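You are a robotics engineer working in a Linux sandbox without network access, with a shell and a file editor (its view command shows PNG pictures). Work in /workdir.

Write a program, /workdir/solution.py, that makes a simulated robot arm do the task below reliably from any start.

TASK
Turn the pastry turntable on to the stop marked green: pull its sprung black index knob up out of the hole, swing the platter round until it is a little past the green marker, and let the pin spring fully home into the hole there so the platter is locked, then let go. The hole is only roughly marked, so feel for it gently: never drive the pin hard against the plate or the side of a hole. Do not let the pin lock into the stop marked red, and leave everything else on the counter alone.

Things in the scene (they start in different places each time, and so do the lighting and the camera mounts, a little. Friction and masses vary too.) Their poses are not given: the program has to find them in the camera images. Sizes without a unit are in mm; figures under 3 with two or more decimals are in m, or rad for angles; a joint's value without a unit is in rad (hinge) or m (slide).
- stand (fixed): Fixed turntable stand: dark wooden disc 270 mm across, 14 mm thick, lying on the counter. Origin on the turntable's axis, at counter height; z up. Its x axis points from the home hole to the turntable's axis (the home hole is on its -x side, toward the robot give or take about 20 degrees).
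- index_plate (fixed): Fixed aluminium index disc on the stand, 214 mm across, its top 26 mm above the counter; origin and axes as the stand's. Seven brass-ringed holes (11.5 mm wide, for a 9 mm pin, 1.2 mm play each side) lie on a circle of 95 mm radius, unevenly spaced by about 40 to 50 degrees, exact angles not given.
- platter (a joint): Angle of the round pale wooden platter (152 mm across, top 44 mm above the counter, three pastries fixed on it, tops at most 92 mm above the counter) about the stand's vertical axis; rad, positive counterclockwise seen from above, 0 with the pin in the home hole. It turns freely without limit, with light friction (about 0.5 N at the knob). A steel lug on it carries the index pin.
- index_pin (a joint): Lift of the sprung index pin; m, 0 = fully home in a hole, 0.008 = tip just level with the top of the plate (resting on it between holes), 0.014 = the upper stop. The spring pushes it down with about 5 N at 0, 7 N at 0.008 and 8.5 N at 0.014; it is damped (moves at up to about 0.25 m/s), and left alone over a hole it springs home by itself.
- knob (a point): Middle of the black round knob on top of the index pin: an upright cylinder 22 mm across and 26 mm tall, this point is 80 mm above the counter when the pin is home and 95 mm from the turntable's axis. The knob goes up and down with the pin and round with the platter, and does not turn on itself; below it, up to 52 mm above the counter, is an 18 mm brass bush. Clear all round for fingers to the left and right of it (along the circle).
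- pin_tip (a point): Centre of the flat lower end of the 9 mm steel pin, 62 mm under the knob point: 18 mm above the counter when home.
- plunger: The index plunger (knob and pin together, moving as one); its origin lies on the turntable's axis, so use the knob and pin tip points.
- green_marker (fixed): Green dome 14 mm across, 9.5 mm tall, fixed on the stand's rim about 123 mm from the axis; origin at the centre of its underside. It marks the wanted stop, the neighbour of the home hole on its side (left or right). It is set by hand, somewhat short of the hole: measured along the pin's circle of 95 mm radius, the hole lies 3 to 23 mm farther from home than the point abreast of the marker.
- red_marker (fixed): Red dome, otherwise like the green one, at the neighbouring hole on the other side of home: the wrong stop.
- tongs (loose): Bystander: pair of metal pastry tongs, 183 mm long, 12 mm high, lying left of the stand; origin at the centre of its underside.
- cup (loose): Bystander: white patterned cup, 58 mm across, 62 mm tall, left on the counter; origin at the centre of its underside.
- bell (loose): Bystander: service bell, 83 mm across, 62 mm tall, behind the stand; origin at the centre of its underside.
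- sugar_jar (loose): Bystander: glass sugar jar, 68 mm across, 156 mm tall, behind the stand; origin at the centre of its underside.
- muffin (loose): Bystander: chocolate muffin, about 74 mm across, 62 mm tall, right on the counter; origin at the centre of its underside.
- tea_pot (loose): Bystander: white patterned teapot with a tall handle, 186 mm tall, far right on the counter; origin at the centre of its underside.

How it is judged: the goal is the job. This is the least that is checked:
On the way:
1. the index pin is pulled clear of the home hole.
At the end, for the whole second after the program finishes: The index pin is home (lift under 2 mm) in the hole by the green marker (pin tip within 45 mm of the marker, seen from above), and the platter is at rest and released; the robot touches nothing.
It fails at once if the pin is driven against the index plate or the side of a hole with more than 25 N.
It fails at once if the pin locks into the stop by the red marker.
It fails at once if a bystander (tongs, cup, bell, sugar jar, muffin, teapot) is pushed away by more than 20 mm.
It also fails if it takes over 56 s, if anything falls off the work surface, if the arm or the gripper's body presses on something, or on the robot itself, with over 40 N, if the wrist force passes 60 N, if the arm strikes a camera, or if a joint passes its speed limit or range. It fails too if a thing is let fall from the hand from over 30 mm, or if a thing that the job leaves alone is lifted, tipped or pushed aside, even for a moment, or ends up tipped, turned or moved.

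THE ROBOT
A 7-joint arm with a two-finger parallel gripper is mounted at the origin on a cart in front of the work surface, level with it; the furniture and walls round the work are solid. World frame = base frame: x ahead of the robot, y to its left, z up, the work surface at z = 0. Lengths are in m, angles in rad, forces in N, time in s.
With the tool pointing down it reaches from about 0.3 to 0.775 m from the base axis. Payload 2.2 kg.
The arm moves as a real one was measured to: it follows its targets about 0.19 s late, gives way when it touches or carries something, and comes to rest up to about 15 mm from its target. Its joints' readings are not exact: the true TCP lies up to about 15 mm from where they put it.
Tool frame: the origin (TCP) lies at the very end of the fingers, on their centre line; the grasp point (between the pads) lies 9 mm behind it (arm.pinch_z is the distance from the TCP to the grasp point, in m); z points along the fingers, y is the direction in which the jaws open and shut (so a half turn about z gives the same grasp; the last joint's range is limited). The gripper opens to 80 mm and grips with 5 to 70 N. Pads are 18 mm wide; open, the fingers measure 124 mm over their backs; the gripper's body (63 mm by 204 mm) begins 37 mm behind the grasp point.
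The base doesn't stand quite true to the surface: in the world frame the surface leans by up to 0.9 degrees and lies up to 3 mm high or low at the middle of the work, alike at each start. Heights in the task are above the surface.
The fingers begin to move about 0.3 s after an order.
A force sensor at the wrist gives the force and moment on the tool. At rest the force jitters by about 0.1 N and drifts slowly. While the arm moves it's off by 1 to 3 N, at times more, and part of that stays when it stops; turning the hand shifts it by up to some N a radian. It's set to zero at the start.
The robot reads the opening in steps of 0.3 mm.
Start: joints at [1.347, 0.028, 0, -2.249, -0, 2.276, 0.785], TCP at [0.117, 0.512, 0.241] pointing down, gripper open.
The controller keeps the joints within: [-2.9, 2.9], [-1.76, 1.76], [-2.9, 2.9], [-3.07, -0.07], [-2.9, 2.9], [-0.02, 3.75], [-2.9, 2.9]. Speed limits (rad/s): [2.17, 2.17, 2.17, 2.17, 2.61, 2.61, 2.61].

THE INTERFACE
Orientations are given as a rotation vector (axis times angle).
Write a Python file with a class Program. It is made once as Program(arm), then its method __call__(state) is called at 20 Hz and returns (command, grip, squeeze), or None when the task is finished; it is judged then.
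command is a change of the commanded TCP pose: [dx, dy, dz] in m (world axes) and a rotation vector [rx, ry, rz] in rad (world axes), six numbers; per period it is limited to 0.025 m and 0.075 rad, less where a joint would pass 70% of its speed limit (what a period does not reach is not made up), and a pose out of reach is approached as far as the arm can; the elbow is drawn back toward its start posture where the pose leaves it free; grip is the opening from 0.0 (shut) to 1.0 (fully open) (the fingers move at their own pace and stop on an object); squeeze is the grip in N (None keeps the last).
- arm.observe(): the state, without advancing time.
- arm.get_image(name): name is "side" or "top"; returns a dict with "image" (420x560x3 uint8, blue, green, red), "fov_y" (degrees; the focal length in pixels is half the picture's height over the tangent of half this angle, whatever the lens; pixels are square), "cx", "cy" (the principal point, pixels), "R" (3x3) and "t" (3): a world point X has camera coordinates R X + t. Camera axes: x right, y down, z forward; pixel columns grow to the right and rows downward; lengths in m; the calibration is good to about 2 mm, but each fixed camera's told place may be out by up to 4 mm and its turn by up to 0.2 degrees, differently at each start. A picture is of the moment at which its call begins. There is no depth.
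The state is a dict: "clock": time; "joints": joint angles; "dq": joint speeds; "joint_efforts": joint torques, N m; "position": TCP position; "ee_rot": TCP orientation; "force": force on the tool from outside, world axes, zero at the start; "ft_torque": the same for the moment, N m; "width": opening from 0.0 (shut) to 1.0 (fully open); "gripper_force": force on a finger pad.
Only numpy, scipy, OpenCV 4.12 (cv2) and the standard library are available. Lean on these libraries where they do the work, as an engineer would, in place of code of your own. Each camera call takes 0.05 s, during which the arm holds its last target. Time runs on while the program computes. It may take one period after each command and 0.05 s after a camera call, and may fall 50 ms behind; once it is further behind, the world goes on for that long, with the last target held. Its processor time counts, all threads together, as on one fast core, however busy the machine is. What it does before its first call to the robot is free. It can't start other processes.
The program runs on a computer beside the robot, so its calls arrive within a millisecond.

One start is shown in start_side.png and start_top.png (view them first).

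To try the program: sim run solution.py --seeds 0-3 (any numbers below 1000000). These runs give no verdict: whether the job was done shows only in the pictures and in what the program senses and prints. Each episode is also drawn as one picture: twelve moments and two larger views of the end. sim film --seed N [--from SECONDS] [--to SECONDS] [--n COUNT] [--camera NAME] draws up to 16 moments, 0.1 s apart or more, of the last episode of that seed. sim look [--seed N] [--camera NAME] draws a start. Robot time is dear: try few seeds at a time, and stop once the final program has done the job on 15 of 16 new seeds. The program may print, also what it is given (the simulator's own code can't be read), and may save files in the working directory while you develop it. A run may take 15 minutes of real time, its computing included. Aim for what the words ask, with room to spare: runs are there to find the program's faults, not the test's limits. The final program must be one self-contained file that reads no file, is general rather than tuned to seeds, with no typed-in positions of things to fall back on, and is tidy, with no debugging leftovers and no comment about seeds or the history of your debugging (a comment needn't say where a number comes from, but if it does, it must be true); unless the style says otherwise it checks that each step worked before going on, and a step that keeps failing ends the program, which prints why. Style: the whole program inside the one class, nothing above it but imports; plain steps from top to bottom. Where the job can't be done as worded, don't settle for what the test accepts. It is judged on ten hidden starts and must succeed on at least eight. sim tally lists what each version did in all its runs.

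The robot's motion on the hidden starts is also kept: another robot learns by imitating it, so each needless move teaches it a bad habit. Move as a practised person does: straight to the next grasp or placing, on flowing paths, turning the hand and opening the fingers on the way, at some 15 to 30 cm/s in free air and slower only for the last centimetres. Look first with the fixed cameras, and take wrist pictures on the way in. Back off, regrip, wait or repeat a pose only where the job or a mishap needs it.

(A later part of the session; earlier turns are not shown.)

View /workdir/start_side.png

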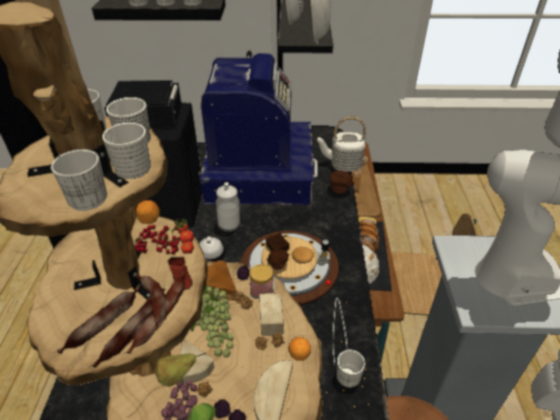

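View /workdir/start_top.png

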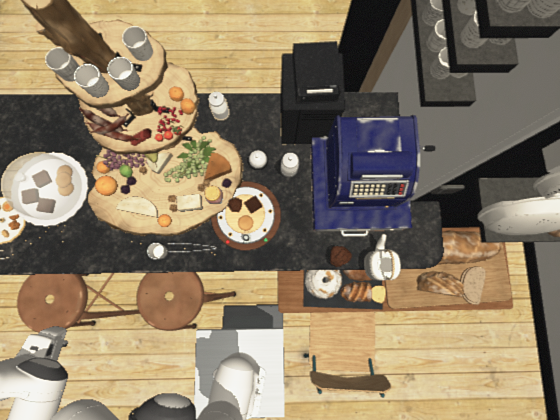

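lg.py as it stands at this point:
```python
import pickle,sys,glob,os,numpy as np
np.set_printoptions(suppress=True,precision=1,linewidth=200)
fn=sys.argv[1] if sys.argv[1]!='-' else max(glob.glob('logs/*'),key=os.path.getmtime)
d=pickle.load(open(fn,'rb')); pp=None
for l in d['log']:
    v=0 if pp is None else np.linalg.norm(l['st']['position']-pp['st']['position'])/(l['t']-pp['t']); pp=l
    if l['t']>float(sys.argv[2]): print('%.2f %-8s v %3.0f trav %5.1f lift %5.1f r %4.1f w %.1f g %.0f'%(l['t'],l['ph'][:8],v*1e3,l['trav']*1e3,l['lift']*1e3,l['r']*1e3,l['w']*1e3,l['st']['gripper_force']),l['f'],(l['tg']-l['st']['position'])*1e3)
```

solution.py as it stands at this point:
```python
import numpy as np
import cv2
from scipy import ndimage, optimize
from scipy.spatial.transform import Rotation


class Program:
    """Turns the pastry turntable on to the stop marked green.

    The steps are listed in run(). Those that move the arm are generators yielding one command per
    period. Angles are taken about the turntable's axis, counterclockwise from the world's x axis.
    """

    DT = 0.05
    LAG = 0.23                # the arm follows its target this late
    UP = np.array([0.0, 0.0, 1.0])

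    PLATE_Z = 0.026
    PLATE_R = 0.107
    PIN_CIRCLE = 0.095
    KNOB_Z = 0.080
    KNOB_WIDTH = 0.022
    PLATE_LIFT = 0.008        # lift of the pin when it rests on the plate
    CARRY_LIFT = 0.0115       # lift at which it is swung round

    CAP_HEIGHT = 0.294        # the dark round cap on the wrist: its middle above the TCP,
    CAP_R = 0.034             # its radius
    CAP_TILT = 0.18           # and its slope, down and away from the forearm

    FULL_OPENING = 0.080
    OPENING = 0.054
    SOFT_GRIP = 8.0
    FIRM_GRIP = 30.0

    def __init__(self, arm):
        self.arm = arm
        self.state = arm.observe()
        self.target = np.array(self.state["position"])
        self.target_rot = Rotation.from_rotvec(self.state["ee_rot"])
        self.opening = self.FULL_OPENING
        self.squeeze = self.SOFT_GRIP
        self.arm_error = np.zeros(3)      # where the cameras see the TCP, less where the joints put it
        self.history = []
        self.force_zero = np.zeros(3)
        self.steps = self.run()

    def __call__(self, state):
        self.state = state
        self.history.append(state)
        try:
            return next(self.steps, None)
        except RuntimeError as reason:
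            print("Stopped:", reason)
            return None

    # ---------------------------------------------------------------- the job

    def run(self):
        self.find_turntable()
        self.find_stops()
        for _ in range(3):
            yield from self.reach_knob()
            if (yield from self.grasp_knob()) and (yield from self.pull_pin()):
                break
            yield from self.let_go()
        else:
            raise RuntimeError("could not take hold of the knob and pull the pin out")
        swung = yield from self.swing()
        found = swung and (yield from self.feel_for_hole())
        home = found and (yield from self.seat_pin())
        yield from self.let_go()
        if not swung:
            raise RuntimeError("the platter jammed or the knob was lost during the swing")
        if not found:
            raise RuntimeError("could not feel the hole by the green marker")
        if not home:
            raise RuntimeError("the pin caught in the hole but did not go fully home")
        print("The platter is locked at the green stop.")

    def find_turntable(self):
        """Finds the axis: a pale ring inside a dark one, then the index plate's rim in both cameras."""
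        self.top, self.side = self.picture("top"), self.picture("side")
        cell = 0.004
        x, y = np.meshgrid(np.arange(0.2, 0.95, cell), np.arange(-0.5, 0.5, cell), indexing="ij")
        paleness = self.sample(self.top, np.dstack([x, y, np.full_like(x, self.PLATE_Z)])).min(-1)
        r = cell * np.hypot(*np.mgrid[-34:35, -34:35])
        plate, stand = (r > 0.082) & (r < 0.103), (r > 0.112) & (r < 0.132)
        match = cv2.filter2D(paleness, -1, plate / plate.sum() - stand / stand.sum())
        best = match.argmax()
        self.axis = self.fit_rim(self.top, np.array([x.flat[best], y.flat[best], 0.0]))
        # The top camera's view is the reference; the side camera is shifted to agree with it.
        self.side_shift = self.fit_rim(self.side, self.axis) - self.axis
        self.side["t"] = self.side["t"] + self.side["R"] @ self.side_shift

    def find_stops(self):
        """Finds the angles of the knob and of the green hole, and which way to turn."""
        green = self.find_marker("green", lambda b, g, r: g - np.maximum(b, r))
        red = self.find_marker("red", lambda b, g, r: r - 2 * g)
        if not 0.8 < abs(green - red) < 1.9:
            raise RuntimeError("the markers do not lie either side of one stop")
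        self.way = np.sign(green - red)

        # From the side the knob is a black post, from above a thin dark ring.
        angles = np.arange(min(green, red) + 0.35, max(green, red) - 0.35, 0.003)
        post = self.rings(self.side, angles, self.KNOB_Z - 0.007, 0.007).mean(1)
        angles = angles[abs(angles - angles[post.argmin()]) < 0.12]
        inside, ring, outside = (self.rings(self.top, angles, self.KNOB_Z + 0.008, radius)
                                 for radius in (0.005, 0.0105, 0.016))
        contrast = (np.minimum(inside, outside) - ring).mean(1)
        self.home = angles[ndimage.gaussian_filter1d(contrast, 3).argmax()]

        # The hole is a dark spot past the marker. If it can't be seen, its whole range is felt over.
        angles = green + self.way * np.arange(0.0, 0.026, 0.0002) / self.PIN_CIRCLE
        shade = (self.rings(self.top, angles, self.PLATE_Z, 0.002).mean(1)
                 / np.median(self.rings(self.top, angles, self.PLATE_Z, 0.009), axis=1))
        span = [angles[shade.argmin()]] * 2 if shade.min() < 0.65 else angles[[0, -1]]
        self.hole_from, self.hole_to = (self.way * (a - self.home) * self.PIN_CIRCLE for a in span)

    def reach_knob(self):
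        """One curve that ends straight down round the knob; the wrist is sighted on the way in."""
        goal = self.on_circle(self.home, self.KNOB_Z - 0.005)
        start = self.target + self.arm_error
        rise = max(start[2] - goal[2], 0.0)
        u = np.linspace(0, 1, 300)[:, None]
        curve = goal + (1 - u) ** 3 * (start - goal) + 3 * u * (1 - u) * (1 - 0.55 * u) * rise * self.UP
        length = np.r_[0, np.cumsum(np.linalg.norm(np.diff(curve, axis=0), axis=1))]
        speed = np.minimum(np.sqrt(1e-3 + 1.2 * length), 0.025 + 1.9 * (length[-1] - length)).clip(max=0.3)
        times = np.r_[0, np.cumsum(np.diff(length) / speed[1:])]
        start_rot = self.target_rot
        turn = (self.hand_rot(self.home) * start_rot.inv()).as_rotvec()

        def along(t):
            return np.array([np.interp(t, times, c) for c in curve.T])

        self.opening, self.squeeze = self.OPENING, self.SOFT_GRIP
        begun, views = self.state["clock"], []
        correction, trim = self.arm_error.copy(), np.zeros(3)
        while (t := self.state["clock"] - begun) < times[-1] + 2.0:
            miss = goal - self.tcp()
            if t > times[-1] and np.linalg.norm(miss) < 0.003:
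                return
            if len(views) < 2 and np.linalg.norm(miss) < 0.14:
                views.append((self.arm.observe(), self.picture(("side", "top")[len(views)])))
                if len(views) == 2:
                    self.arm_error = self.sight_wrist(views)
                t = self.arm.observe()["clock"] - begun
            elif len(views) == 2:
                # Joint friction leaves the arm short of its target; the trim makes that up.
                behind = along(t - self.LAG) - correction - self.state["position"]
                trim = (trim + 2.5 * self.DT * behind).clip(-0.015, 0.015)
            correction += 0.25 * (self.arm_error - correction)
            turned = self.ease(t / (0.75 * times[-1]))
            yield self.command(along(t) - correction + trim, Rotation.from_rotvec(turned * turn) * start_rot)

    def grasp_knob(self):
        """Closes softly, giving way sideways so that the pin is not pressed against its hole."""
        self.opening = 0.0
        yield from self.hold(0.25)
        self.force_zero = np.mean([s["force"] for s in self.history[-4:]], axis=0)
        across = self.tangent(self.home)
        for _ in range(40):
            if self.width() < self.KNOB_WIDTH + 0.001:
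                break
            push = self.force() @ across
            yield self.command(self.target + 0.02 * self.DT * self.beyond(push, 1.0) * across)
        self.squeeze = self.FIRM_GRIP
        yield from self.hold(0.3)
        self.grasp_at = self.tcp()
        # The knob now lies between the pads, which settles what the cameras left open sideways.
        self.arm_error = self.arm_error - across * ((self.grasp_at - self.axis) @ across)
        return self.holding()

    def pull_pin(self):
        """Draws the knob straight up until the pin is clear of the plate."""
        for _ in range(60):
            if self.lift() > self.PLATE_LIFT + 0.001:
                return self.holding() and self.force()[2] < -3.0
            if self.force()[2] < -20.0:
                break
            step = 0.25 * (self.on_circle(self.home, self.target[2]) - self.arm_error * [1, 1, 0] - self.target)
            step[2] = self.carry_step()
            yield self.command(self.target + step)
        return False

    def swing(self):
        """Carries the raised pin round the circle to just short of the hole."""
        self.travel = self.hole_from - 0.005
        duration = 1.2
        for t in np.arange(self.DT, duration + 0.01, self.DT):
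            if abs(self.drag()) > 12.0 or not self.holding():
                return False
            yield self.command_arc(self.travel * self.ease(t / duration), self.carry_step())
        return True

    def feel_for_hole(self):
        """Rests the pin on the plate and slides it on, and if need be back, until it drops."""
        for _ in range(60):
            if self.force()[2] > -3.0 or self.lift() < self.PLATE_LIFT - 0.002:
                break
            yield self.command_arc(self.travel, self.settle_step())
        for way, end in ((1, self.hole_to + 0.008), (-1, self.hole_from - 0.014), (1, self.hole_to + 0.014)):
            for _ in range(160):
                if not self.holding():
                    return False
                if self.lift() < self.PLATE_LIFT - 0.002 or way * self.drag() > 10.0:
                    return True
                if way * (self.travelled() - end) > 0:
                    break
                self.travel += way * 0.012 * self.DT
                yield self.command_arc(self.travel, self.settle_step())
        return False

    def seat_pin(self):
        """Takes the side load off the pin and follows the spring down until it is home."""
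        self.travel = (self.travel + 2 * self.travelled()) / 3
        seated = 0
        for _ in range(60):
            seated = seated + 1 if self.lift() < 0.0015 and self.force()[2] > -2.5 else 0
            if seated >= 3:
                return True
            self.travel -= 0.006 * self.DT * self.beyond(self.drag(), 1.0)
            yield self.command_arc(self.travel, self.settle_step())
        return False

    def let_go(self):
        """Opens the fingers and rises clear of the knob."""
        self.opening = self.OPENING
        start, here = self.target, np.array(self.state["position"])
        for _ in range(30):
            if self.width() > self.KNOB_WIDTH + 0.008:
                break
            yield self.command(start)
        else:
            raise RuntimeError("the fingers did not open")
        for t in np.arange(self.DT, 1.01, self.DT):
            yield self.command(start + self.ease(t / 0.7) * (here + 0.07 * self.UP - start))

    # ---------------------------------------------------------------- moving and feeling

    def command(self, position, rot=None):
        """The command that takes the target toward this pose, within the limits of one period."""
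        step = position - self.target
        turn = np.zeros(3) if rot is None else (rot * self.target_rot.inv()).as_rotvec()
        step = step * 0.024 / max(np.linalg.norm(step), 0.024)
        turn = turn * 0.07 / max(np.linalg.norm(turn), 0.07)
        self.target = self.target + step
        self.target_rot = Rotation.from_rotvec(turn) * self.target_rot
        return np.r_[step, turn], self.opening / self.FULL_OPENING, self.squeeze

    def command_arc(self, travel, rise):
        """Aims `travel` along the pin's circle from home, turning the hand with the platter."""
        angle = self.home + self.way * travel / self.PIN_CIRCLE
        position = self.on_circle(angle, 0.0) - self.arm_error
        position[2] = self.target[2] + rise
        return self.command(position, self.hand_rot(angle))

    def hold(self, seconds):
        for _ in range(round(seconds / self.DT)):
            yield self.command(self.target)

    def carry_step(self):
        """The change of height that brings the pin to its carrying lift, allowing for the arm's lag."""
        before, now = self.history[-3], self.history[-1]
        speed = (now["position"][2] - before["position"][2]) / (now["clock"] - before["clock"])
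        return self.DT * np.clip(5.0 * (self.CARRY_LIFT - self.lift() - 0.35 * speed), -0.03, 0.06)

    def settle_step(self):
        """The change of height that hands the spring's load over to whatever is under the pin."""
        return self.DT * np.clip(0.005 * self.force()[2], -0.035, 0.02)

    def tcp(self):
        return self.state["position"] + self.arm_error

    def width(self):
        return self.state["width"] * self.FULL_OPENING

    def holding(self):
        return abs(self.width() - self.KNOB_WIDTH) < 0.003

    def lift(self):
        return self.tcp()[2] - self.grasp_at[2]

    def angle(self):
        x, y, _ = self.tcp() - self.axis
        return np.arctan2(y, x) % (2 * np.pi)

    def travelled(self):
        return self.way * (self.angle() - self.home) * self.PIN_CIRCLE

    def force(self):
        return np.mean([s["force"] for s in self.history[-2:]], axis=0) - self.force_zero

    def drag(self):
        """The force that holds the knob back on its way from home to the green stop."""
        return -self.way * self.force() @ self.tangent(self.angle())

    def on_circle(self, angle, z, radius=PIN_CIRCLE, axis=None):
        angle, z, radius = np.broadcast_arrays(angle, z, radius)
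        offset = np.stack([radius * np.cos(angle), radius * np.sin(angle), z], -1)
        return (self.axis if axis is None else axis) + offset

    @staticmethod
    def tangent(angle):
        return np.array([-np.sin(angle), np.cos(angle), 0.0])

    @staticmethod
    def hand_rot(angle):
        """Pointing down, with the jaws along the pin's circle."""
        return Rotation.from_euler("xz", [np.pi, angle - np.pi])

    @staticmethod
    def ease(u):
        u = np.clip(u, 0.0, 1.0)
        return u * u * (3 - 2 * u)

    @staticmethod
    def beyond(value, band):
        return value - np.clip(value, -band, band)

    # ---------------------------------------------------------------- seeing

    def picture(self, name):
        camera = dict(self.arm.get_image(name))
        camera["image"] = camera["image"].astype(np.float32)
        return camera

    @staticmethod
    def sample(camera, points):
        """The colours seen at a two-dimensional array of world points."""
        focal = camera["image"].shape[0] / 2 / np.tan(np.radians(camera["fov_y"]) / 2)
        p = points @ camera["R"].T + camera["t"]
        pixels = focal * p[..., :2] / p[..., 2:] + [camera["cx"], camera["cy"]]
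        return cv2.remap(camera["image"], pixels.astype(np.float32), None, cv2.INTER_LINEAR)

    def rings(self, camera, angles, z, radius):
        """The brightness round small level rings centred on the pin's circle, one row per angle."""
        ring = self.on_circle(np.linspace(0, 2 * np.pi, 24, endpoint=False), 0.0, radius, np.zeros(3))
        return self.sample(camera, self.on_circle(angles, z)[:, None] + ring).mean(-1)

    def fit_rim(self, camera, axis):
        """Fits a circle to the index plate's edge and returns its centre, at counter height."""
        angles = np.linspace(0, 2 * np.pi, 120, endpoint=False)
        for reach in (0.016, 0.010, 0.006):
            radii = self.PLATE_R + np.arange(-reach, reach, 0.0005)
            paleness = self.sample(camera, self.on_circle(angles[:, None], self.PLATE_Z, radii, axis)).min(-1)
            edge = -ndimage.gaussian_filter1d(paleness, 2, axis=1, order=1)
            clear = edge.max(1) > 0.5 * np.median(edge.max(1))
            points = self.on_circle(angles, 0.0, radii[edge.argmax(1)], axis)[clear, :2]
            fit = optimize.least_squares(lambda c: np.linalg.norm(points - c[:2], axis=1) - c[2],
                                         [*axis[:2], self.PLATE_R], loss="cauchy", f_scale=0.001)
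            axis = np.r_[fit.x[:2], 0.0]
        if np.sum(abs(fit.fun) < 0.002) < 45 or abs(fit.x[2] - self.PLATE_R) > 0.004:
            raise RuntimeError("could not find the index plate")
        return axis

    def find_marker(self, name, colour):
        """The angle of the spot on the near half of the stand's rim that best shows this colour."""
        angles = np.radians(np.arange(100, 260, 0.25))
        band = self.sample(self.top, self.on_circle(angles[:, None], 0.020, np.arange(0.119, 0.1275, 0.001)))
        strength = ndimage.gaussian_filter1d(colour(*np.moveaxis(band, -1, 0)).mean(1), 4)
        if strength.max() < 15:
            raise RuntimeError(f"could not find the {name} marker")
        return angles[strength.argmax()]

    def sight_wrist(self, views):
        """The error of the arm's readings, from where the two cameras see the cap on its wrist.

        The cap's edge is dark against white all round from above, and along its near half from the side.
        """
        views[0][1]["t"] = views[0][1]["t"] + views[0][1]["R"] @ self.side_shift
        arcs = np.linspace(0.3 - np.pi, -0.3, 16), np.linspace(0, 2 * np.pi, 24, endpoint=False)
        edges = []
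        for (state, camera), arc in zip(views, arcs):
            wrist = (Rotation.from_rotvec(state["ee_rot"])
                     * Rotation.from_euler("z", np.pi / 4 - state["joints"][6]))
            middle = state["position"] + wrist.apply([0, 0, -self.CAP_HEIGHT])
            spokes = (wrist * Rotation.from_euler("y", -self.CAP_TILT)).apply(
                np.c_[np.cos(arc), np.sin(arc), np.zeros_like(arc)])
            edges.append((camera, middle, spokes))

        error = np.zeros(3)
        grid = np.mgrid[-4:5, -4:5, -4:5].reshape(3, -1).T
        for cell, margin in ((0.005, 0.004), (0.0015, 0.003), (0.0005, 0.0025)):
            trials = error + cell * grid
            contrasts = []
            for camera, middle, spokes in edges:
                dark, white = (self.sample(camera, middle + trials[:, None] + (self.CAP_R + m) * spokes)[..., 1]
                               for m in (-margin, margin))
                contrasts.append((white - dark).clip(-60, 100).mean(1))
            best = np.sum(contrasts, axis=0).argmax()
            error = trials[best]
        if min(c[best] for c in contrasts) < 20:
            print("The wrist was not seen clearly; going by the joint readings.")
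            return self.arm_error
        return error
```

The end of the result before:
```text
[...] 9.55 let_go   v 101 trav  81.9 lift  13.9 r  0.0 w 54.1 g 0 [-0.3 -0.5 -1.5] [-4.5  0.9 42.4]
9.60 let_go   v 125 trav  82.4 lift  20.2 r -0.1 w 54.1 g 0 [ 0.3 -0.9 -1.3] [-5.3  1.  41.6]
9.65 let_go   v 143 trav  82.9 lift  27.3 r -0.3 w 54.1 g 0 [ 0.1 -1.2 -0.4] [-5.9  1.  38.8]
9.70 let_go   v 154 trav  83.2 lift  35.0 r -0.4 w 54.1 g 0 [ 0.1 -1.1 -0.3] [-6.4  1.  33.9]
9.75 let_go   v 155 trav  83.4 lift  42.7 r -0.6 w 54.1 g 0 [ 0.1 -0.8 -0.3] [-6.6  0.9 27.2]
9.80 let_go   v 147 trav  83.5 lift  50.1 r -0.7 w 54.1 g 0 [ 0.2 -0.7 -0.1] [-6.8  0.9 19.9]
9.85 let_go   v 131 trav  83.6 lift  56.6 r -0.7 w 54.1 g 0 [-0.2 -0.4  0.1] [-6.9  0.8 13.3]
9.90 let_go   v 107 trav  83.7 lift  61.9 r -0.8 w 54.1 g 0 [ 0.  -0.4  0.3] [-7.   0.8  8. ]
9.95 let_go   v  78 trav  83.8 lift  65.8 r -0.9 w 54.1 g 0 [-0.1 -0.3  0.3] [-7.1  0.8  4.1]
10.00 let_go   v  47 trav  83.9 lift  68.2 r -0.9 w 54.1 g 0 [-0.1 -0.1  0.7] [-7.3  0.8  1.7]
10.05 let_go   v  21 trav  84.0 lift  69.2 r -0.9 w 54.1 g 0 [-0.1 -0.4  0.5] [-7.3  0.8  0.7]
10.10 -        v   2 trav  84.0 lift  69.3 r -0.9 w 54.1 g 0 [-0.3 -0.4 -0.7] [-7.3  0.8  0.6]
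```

```bash
cd /workdir; python3 - <<'E'
s=open('solution.py').read()
def rep(a,b):
    global s
    assert s.count(a)==1,a
    s=s.replace(a,b)
a=s.index("    def carry_step"); b=s.index("    def settle_step"); s=s[:a]+s[b:]
rep("""            step[2] = self.carry_step()
""","""            asked = self.target[2] + self.arm_error[2] - self.grasp_at[2]
            step[2] = self.DT * (0.07 if asked < self.CARRY_LIFT + self.SAG else 0.008)
""")
rep("""            yield self.command_arc(self.travel * self.ease(t / duration), self.carry_step())
""","""            rise = 2.0 * self.DT * self.beyond(self.CARRY_LIFT - self.lift(), 0.001)
            yield self.command_arc(self.travel * self.ease(t / duration), rise)
""")
rep("""    UP = np""","""    SAG = 0.013               # and gives way by this much under the pin's spring
    UP = np""")
rep("""    CAP_HEIGHT = 0.294        # the dark round cap on the wrist: its middle above the TCP,
    CAP_R = 0.034             # its radius
    CAP_TILT = 0.18           # and its slope, down and away from the forearm
""","""    # The dark round cap on top of the wrist: its middle from the TCP (in the tool's axes, less the
    # last joint's turn), its radius, and its slope down and away from the forearm.
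    CAP_AT = (0.002, 0.0035, -0.294)
    CAP_R = 0.034
    CAP_TILT = 0.18
""")
rep("wrist.apply([0, 0, -self.CAP_HEIGHT])","wrist.apply(self.CAP_AT)")
rep("np.linalg.norm(miss) < 0.003","np.linalg.norm(miss) < 0.005")
rep("trim + 2.5 * self.DT","trim + 1.8 * self.DT")
rep("self.hole_from - 0.005","self.hole_from - 0.003")
rep("        for _ in range(60):\n            if self.lift() > self.PLATE_LIFT + 0.001","        for _ in range(80):\n            if self.lift() > self.PLATE_LIFT + 0.0005")
open('solution.py','w').write(s)
E
sh mkdev.sh; sim run dev.py --seeds 5-10; python3 lg.py - 4.4 | awk 'NR%2'
```

```text
seed 5: ran (10.65 s)
  peaks (forces smoothed over 0.04 s; joint_speed as a share of its limit): {'wrist_N': 17.3, 'joint_speed': 0.4}
  printed:
    seen [-3.5  3.  -4. ] cpu 0.028
    The platter is locked at the green stop.
    hole 77.0 77.0 way 1 home 197.4 axis [ 0.525 -0.024  0.   ] tang fix -2.6
    reach_knob     end 3.35 trav 2.5 lift 5.6 r -1.2 w 54.1 [-1.4 -1.9 -0.7] [1.8 1.1 1.5]
    grasp_knob     end 4.35 trav 2.6 lift -2.9 r -2.4 w 21.1 [-0.5 -0.8 -0.5] [3.  1.2 6.3]
    pull_pin       end 5.00 trav 1.4 lift 7.3 r -2.6 w 21.1 [-2.3 -0.1 -7.7] [2.5 1.2 6.1]
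    swing          end 6.20 trav 62.3 lift 14.5 r -1.7 w 21.1 [ -9.1  -3.  -20. ] [-0.5  1.1 -7.5]
    feel_for_hole  end 7.40 trav 76.0 lift 6.9 r -1.3 w 21.1 [-2.2 -3.2 -9.2] [-0.1  0.7  4.1]
    seat_pin       end 7.75 trav 78.7 lift -0.1 r -1.2 w 21.1 [-1.5 -2.9 -5.7] [-0.5  1.   0.9]
    let_go         end 9.20 trav 86.2 lift 69.0 r -4.1 w 54.1 [-0.7 -0.5 -0.5] [0.3 1.3 1.8]
    -              end 9.25 trav 86.2 lift 69.3 r -4.0 w 54.1 [-0.2  0.   0.9] [-0.2  0.   0.9]
seed 6: ran (10.75 s)
  peaks (forces smoothed over 0.04 s; joint_speed as a share of its limit): {'wrist_N': 16.62, 'joint_speed': 0.39}
  printed:
    seen [-3.   2.5 -5. ] cpu 0.024
    The platter is locked at the green stop.
    hole 75.4 75.4 way 1 home 189.9 axis [ 0.56  -0.021  0.   ] tang fix -1.1
    reach_knob     end 3.40 trav 1.6 lift 4.5 r -1.8 w 54.1 [-1.6 -1.6 -0.8] [1.4 1.4 1.6]
    grasp_knob     end 4.40 trav 1.0 lift -3.0 r -2.8 w 21.1 [-0.5 -1.2 -0.3] [3.1 1.  5.9]
    pull_pin       end 5.10 trav 1.0 lift 7.7 r -3.0 w 21.1 [-2.  -0.1 -8. ] [2.9 1.1 5.3]
    swing          end 6.30 trav 60.8 lift 14.4 r -1.7 w 21.1 [ -5.7  -1.2 -13.8] [-0.3  0.7 -7.6]
    feel_for_hole  end 7.55 trav 74.5 lift 6.8 r -1.2 w 21.1 [-3.3 -2.4 -9.2] [-1.3  1.5  2.3]
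    seat_pin       end 7.85 trav 77.1 lift -0.2 r -1.1 w 21.1 [-3.  -2.  -5.8] [1.  1.6 2.9]
    let_go         end 9.30 trav 83.4 lift 68.9 r -4.9 w 54.1 [-1.1  0.4 -0.8] [-0.1  1.7  1.7]
    -              end 9.35 trav 83.4 lift 69.1 r -4.8 w 54.1 [-0.5  0.   0.1] [-0.5  0.   0.1]
seed 7: ran (10.75 s)
  peaks (forces smoothed over 0.04 s; joint_speed as a share of its limit): {'wrist_N': 17.45, 'joint_speed': 0.4}
  printed:
    seen [-2.5  3.5 -4.5] cpu 0.022
    The platter is locked at the green stop.
    hole 75.2 75.2 way 1 home 176.1 axis [ 0.544 -0.053  0.   ] tang fix -0.5
    reach_knob     end 3.35 trav 1.6 lift 6.3 r -1.8 w 54.1 [-1.6 -1.5 -1.2] [1.5 1.  1. ]
    grasp_knob     end 4.35 trav 0.5 lift -2.2 r -2.9 w 21.1 [-0.2 -0.8 -0.2] [3.6 0.2 6. ]
    pull_pin       end 5.05 trav 1.3 lift 8.3 r -3.1 w 21.1 [-0.8 -0.3 -7.9] [3.1 0.3 5.5]
    swing          end 6.25 trav 61.6 lift 14.3 r -1.2 w 21.1 [ -6.   -2.1 -13.5] [-0.5  0.4 -7.9]
    feel_for_hole  end 7.55 trav 74.9 lift 6.1 r 0.1 w 21.1 [-4.7 -2.8 -9.9] [-0.6  0.3  4.7]
    seat_pin       end 7.85 trav 77.3 lift -0.1 r 0.1 w 21.1 [-3.3 -2.1 -5.8] [-1.   0.4  4.9]
    let_go         end 9.30 trav 83.0 lift 68.8 r -4.8 w 54.1 [-1.1 -0.6 -1. ] [-0.2  0.2  0.7]
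    -              end 9.35 trav 83.1 lift 69.0 r -4.8 w 54.1 [-0.4 -0.2  0.3] [-0.4 -0.2  0.3]
seed 8: ran (10.75 s)
  peaks (forces smoothed over 0.04 s; joint_speed as a share of its limit): {'wrist_N': 15.74, 'joint_speed': 0.39}
  printed:
    seen [-4.5  3.  -3.5] cpu 0.028
    The platter is locked at the green stop.
    hole 69.0 69.0 way -1 home 191.6 axis [ 0.539 -0.008  0.   ] tang fix -1.4
    reach_knob     end 3.30 trav -2.1 lift 5.5 r -1.8 w 54.1 [-0.8 -1.8 -1.1] [2.5 0.6 0.7]
    grasp_knob     end 4.30 trav -1.3 lift -2.8 r -2.9 w 21.1 [-0.4 -2.1 -0.4] [3.4 0.2 6. ]
    pull_pin       end 5.00 trav -0.8 lift 7.9 r -3.1 w 21.1 [-1.4 -1.3 -8.3] [ 2.9 -0.5  5.6]
    swing          end 6.20 trav 56.2 lift 14.7 r -2.7 w 21.1 [ -6.7  -2.9 -14.8] [-0.1  0.3 -7.9]
    feel_for_hole  end 7.55 trav 69.4 lift 7.1 r -2.3 w 21.1 [ -5.4  -3.5 -11.7] [-0.2  1.3  4.3]
    seat_pin       end 7.85 trav 72.0 lift 0.2 r -2.1 w 21.1 [-4.6 -2.8 -5.6] [ 1.5 -0.2  7.2]
    let_go         end 9.30 trav 76.1 lift 68.1 r -7.3 w 54.1 [-1.  -1.7 -1.2] [0.7 0.8 4.9]
    -              end 9.35 trav 76.1 lift 68.5 r -7.4 w 54.1 [ 0.2 -1.1  0.3] [ 0.2 -1.1  0.3]
seed 9: ran (10.95 s)
  peaks (forces smoothed over 0.04 s; joint_speed as a share of its limit): {'wrist_N': 15.21, 'joint_speed': 0.39}
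  printed:
    seen [ 2.5  5.5 -4.5] cpu 0.024
    The platter is locked at the green stop.
    hole 68.9 68.9 way -1 home 162.4 axis [ 0.57  -0.092  0.   ] tang fix 0.5
    reach_knob     end 3.50 trav -1.2 lift 4.9 r -1.2 w 54.1 [-1.2 -0.8 -1.1] [1.8 1.7 1.2]
    grasp_knob     end 4.50 trav 0.5 lift -2.5 r -2.1 w 21.1 [-0.3 -0.4 -0.4] [3.5 2.3 5.9]
    pull_pin       end 5.25 trav -1.0 lift 8.4 r -2.4 w 21.1 [ 0.1 -0.1 -7.8] [3.6 0.4 5.8]
    swing          end 6.45 trav 53.1 lift 14.7 r -2.7 w 21.1 [ -5.2  -1.4 -12.5] [ 0.1  2.3 -8. ]
    feel_for_hole  end 7.80 trav 68.0 lift 6.2 r -2.6 w 21.1 [-3.7 -2.3 -9. ] [-0.8  2.8  4.8]
    seat_pin       end 8.05 trav 70.2 lift 0.2 r -2.5 w 21.1 [-3.6 -2.  -6.1] [0.  1.1 2.6]
    let_go         end 9.50 trav 75.6 lift 68.6 r -5.4 w 54.1 [-0.6 -0.7 -1.3] [0.9 2.  3.7]
    -              end 9.55 trav 75.6 lift 68.7 r -5.5 w 54.1 [ 0.  -0.4 -0.1] [ 0.  -0.4 -0.1]
seed 10: ran (11.05 s)
  peaks (forces smoothed over 0.04 s; joint_speed as a share of its limit): {'wrist_N': 15.32, 'joint_speed': 0.39}
  printed:
    seen [-2.   4.  -4.5] cpu 0.024
    The platter is locked at the green stop.
    hole 68.3 68.3 way -1 home 165.6 axis [ 0.578 -0.098  0.   ] tang fix -2.7
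    reach_knob     end 3.50 trav -1.0 lift 6.0 r -1.9 w 54.1 [-1.6 -1.3 -1. ] [2.  0.7 1.1]
    grasp_knob     end 4.50 trav -2.7 lift -2.1 r -3.0 w 21.1 [-0.8 -0.6 -0.4] [4.4 7.7 5.5]
    pull_pin       end 5.20 trav -1.3 lift 7.6 r -3.3 w 21.1 [ 0.6 -0.2 -8.4] [3.3 0.6 4.9]
    swing          end 6.40 trav 53.2 lift 14.7 r -3.0 w 21.1 [ -5.9  -1.5 -12.6] [ 0.2  1.9 -8.3]
    feel_for_hole  end 7.90 trav 68.7 lift 6.5 r -2.5 w 21.1 [-4.1 -2.4 -9.3] [-0.1  3.4  3.8]
    seat_pin       end 8.15 trav 71.2 lift 0.2 r -2.5 w 21.1 [-4.1 -1.9 -5.8] [3.1 1.2 9.2]
    let_go         end 9.60 trav 76.3 lift 68.6 r -5.6 w 54.1 [-0.5 -0.5 -1.3] [0.4 1.8 4.6]
    -              end 9.65 trav 76.3 lift 68.8 r -5.6 w 54.1 [ 0.2 -0.3 -0.7] [ 0.2 -0.3 -0.7]
seed 5 drawn, picture: /workdir/pics/film_53_5.png
seed 6 drawn, picture: /workdir/pics/film_53_6.png
seed 7 drawn, picture: /workdir/pics/film_53_7.png
seed 8 drawn, picture: /workdir/pics/film_53_8.png
seed 9 drawn, picture: /workdir/pics/film_53_9.png
seed 10 drawn, picture: /workdir/pics/film_53_10.png
6 run
4.45 grasp_kn v   0 trav   0.5 lift  -2.5 r -2.1 w 21.1 g 30 [3.2 0.3 5.6] [ 4.2 -0.8 -1.5]
4.55 pull_pin v   0 trav  -0.0 lift   0.0 r -2.1 w 21.1 g 30 [3.2 0.  5.8] [ 2.7 -0.4  2. ]
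4.65 pull_pin v   2 trav  -0.2 lift   0.0 r -2.1 w 21.1 g 30 [3.5 0.3 5. ] [0.6 0.2 9. ]
4.75 pull_pin v   4 trav  -0.5 lift   0.2 r -2.2 w 21.1 g 30 [3.2 0.1 0.5] [-0.5  0.8 15.8]
4.85 pull_pin v   3 trav  -0.8 lift   0.4 r -2.3 w 21.1 g 30 [ 1.2  0.  -4.9] [-1.1  1.2 22.6]
4.95 pull_pin v   8 trav  -0.9 lift   0.9 r -2.4 w 21.1 g 30 [ 1.6  0.1 -5.9] [-1.5  1.4 26. ]
5.05 pull_pin v  27 trav  -0.9 lift   3.0 r -2.4 w 21.1 g 30 [ 1.   0.4 -7.4] [-1.8  1.5 24.7]
5.15 pull_pin v  30 trav  -1.0 lift   6.2 r -2.4 w 21.1 g 30 [ 0.7  0.3 -7.6] [-1.9  1.6 22.3]
5.25 pull_pin v  20 trav  -1.0 lift   8.4 r -2.4 w 21.1 g 30 [ 0.1  0.1 -7.8] [-1.9  1.6 20.9]
5.35 swing    v  10 trav  -1.0 lift   9.7 r -2.4 w 21.1 g 30 [ 0.1  0.  -8.1] [-1.6  2.9 19.8]
5.45 swing    v   5 trav  -1.0 lift  10.3 r -2.4 w 21.1 g 30 [-0.1  0.3 -8. ] [-0.4  6.3 19.3]
5.55 swing    v  10 trav  -0.4 lift  10.5 r -2.4 w 21.1 g 30 [-1.3  0.1 -8. ] [ 1.5 10.7 19.1]
5.65 swing    v  30 trav   2.1 lift  11.1 r -2.3 w 21.1 g 30 [-2.7  0.1 -8.4] [ 3.7 14.5 18.5]
5.75 swing    v  46 trav   6.4 lift  11.9 r -2.4 w 21.1 g 30 [-3.1 -0.3 -8.3] [ 6.1 17.3 17.7]
5.85 swing    v  61 trav  12.1 lift  12.8 r -2.5 w 21.1 g 30 [-2.9 -1.4 -9.6] [ 8.5 18.8 16.8]
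5.95 swing    v  73 trav  19.2 lift  14.3 r -2.6 w 21.1 g 30 [-3.7 -1.1 -9.3] [10.5 19.  15. ]
6.05 swing    v  52 trav  25.2 lift  14.6 r -2.4 w 21.1 g 30 [ -4.4  -0.9 -10.6] [13.1 19.4 14.3]
6.15 swing    v  76 trav  32.4 lift  14.7 r -2.5 w 21.1 g 30 [ -5.2  -0.9 -12.5] [14.1 18.1 13.8]
6.25 swing    v  76 trav  40.3 lift  14.7 r -2.6 w 21.1 g 30 [ -4.2  -1.1 -11.1] [13.5 15.5 13.3]
6.35 swing    v  65 trav  47.3 lift  14.7 r -2.6 w 21.1 g 30 [ -3.5  -1.  -10.4] [11.7 12.7 12.9]
6.45 swing    v  53 trav  53.1 lift  14.7 r -2.7 w 21.1 g 30 [-3.1 -1.2 -9.8] [ 8.5  9.7 12.4]
6.55 feel_for v  37 trav  57.4 lift  14.7 r -2.7 w 21.1 g 30 [-2.2 -1.8 -8.9] [5.3 7.1 8.9]
6.65 feel_for v  18 trav  59.6 lift  14.3 r -2.8 w 21.1 g 30 [-1.8 -1.6 -8.5] [3.6 5.8 5.8]
6.75 feel_for v  15 trav  60.3 lift  13.1 r -2.7 w 21.1 g 30 [-2.7 -1.7 -8.6] [3.  5.3 3.5]
6.85 feel_for v  19 trav  60.7 lift  11.4 r -2.6 w 21.1 g 30 [-3.2 -1.6 -7.7] [2.8 5.1 1.8]
6.95 feel_for v  21 trav  60.9 lift   9.4 r -2.6 w 21.1 g 30 [-3.5 -1.3 -7. ] [2.7 5.  0.3]
7.05 feel_for v   4 trav  61.2 lift   8.3 r -2.6 w 21.1 g 30 [-1.6  1.7  0.3] [3.4 5.5 1.7]
7.15 feel_for v   1 trav  61.2 lift   8.3 r -2.6 w 21.1 g 30 [-0.8  2.4  1. ] [4.4 6.1 2.1]
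7.25 feel_for v   6 trav  61.5 lift   8.4 r -2.6 w 21.1 g 30 [-2.5  0.3 -3.7] [5.2 6.5 2. ]
7.35 feel_for v  11 trav  62.6 lift   8.4 r -2.6 w 21.1 g 30 [-2.1  0.2 -3. ] [5.4 6.5 0.3]
7.45 feel_for v  11 trav  63.8 lift   8.3 r -2.6 w 21.1 g 30 [-2.   0.4 -1.8] [ 5.5  6.4 -0.9]
7.55 feel_for v  11 trav  64.9 lift   8.2 r -2.6 w 21.1 g 30 [-1.8  0.9 -1.1] [ 5.6  6.4 -1.7]
7.65 feel_for v  11 trav  66.0 lift   8.0 r -2.6 w 21.1 g 30 [-2.2  0.4 -1.1] [ 5.8  6.4 -2.1]
7.75 feel_for v  16 trav  67.2 lift   7.3 r -2.5 w 21.1 g 30 [-3.7 -1.9 -6.1] [ 5.9  6.2 -2.7]
7.85 seat_pin v  34 trav  68.8 lift   4.7 r -2.6 w 21.1 g 30 [-2.9 -2.  -6.1] [ 1.   3.6 -3.2]
7.95 seat_pin v  32 trav  70.2 lift   1.7 r -2.5 w 21.1 g 30 [-3.6 -0.3 -3.9] [ 0.2  3.  -2.8]
8.05 seat_pin v   4 trav  70.2 lift   0.2 r -2.5 w 21.1 g 30 [-0.   1.1  2.6] [ 0.2  2.9 -1. ]
8.15 let_go   v   0 trav  70.2 lift   0.1 r -2.4 w 21.1 g 30 [-0.4  1.7  3.5] [ 0.2  2.9 -1. ]
8.25 let_go   v   0 trav  70.2 lift   0.1 r -2.4 w 21.1 g 30 [-0.5  1.8  3.5] [ 0.2  2.9 -1. ]
8.35 let_go   v   0 trav  70.2 lift   0.1 r -2.4 w 21.1 g 30 [-0.5  2.   3.5] [ 0.2  2.9 -1. ]
8.45 let_go   v   2 trav  70.2 lift   0.0 r -2.3 w 23.4 g 0 [ 0.2  0.6 -0.5] [ 0.3  2.8 -0.9]
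8.55 let_go   v  16 trav  70.9 lift  -0.1 r -1.1 w 31.9 g 0 [0.2 0.6 0.1] [0.3 1.4 0.2]
8.65 let_go   v  11 trav  71.5 lift  -0.1 r -0.0 w 41.7 g 0 [0.9 0.3 0.2] [ 0.2 -0.2  7.6]
8.75 let_go   v   1 trav  71.7 lift  -0.2 r  0.3 w 51.0 g 0 [0.6 0.2 0.1] [ 0.2 -1.1 20. ]
8.85 let_go   v  24 trav  72.0 lift   1.1 r -0.4 w 53.6 g 0 [ 0.5  0.1 -0.7] [-0.5 -1.2 33.5]
8.95 let_go   v  75 trav  73.5 lift   7.0 r -2.0 w 54.1 g 0 [ 0.7  0.2 -1.2] [-2.6 -1.1 42.4]
9.05 let_go   v 124 trav  74.4 lift  18.1 r -3.1 w 54.1 g 0 [-0.1  0.3 -1.3] [-3.8 -1.  43.7]
9.15 let_go   v 156 trav  75.0 lift  33.0 r -3.9 w 54.1 g 0 [ 0.6 -0.   0.1] [-4.8 -0.9 36. ]
9.25 let_go   v 151 trav  75.3 lift  48.6 r -4.6 w 54.1 g 0 [0.2 0.6 0.5] [-5.4 -0.5 21.6]
9.35 let_go   v 111 trav  75.4 lift  60.8 r -5.0 w 54.1 g 0 [0.6 0.2 0.7] [-5.6 -0.1  9.3]
9.45 let_go   v  50 trav  75.6 lift  67.4 r -5.4 w 54.1 g 0 [0.3 0.5 0.6] [-5.9  0.1  2.7]
9.55 -        v   3 trav  75.6 lift  68.7 r -5.5 w 54.1 g 0 [ 0.  -0.4 -0.1] [-6.   0.2  1.4]
```

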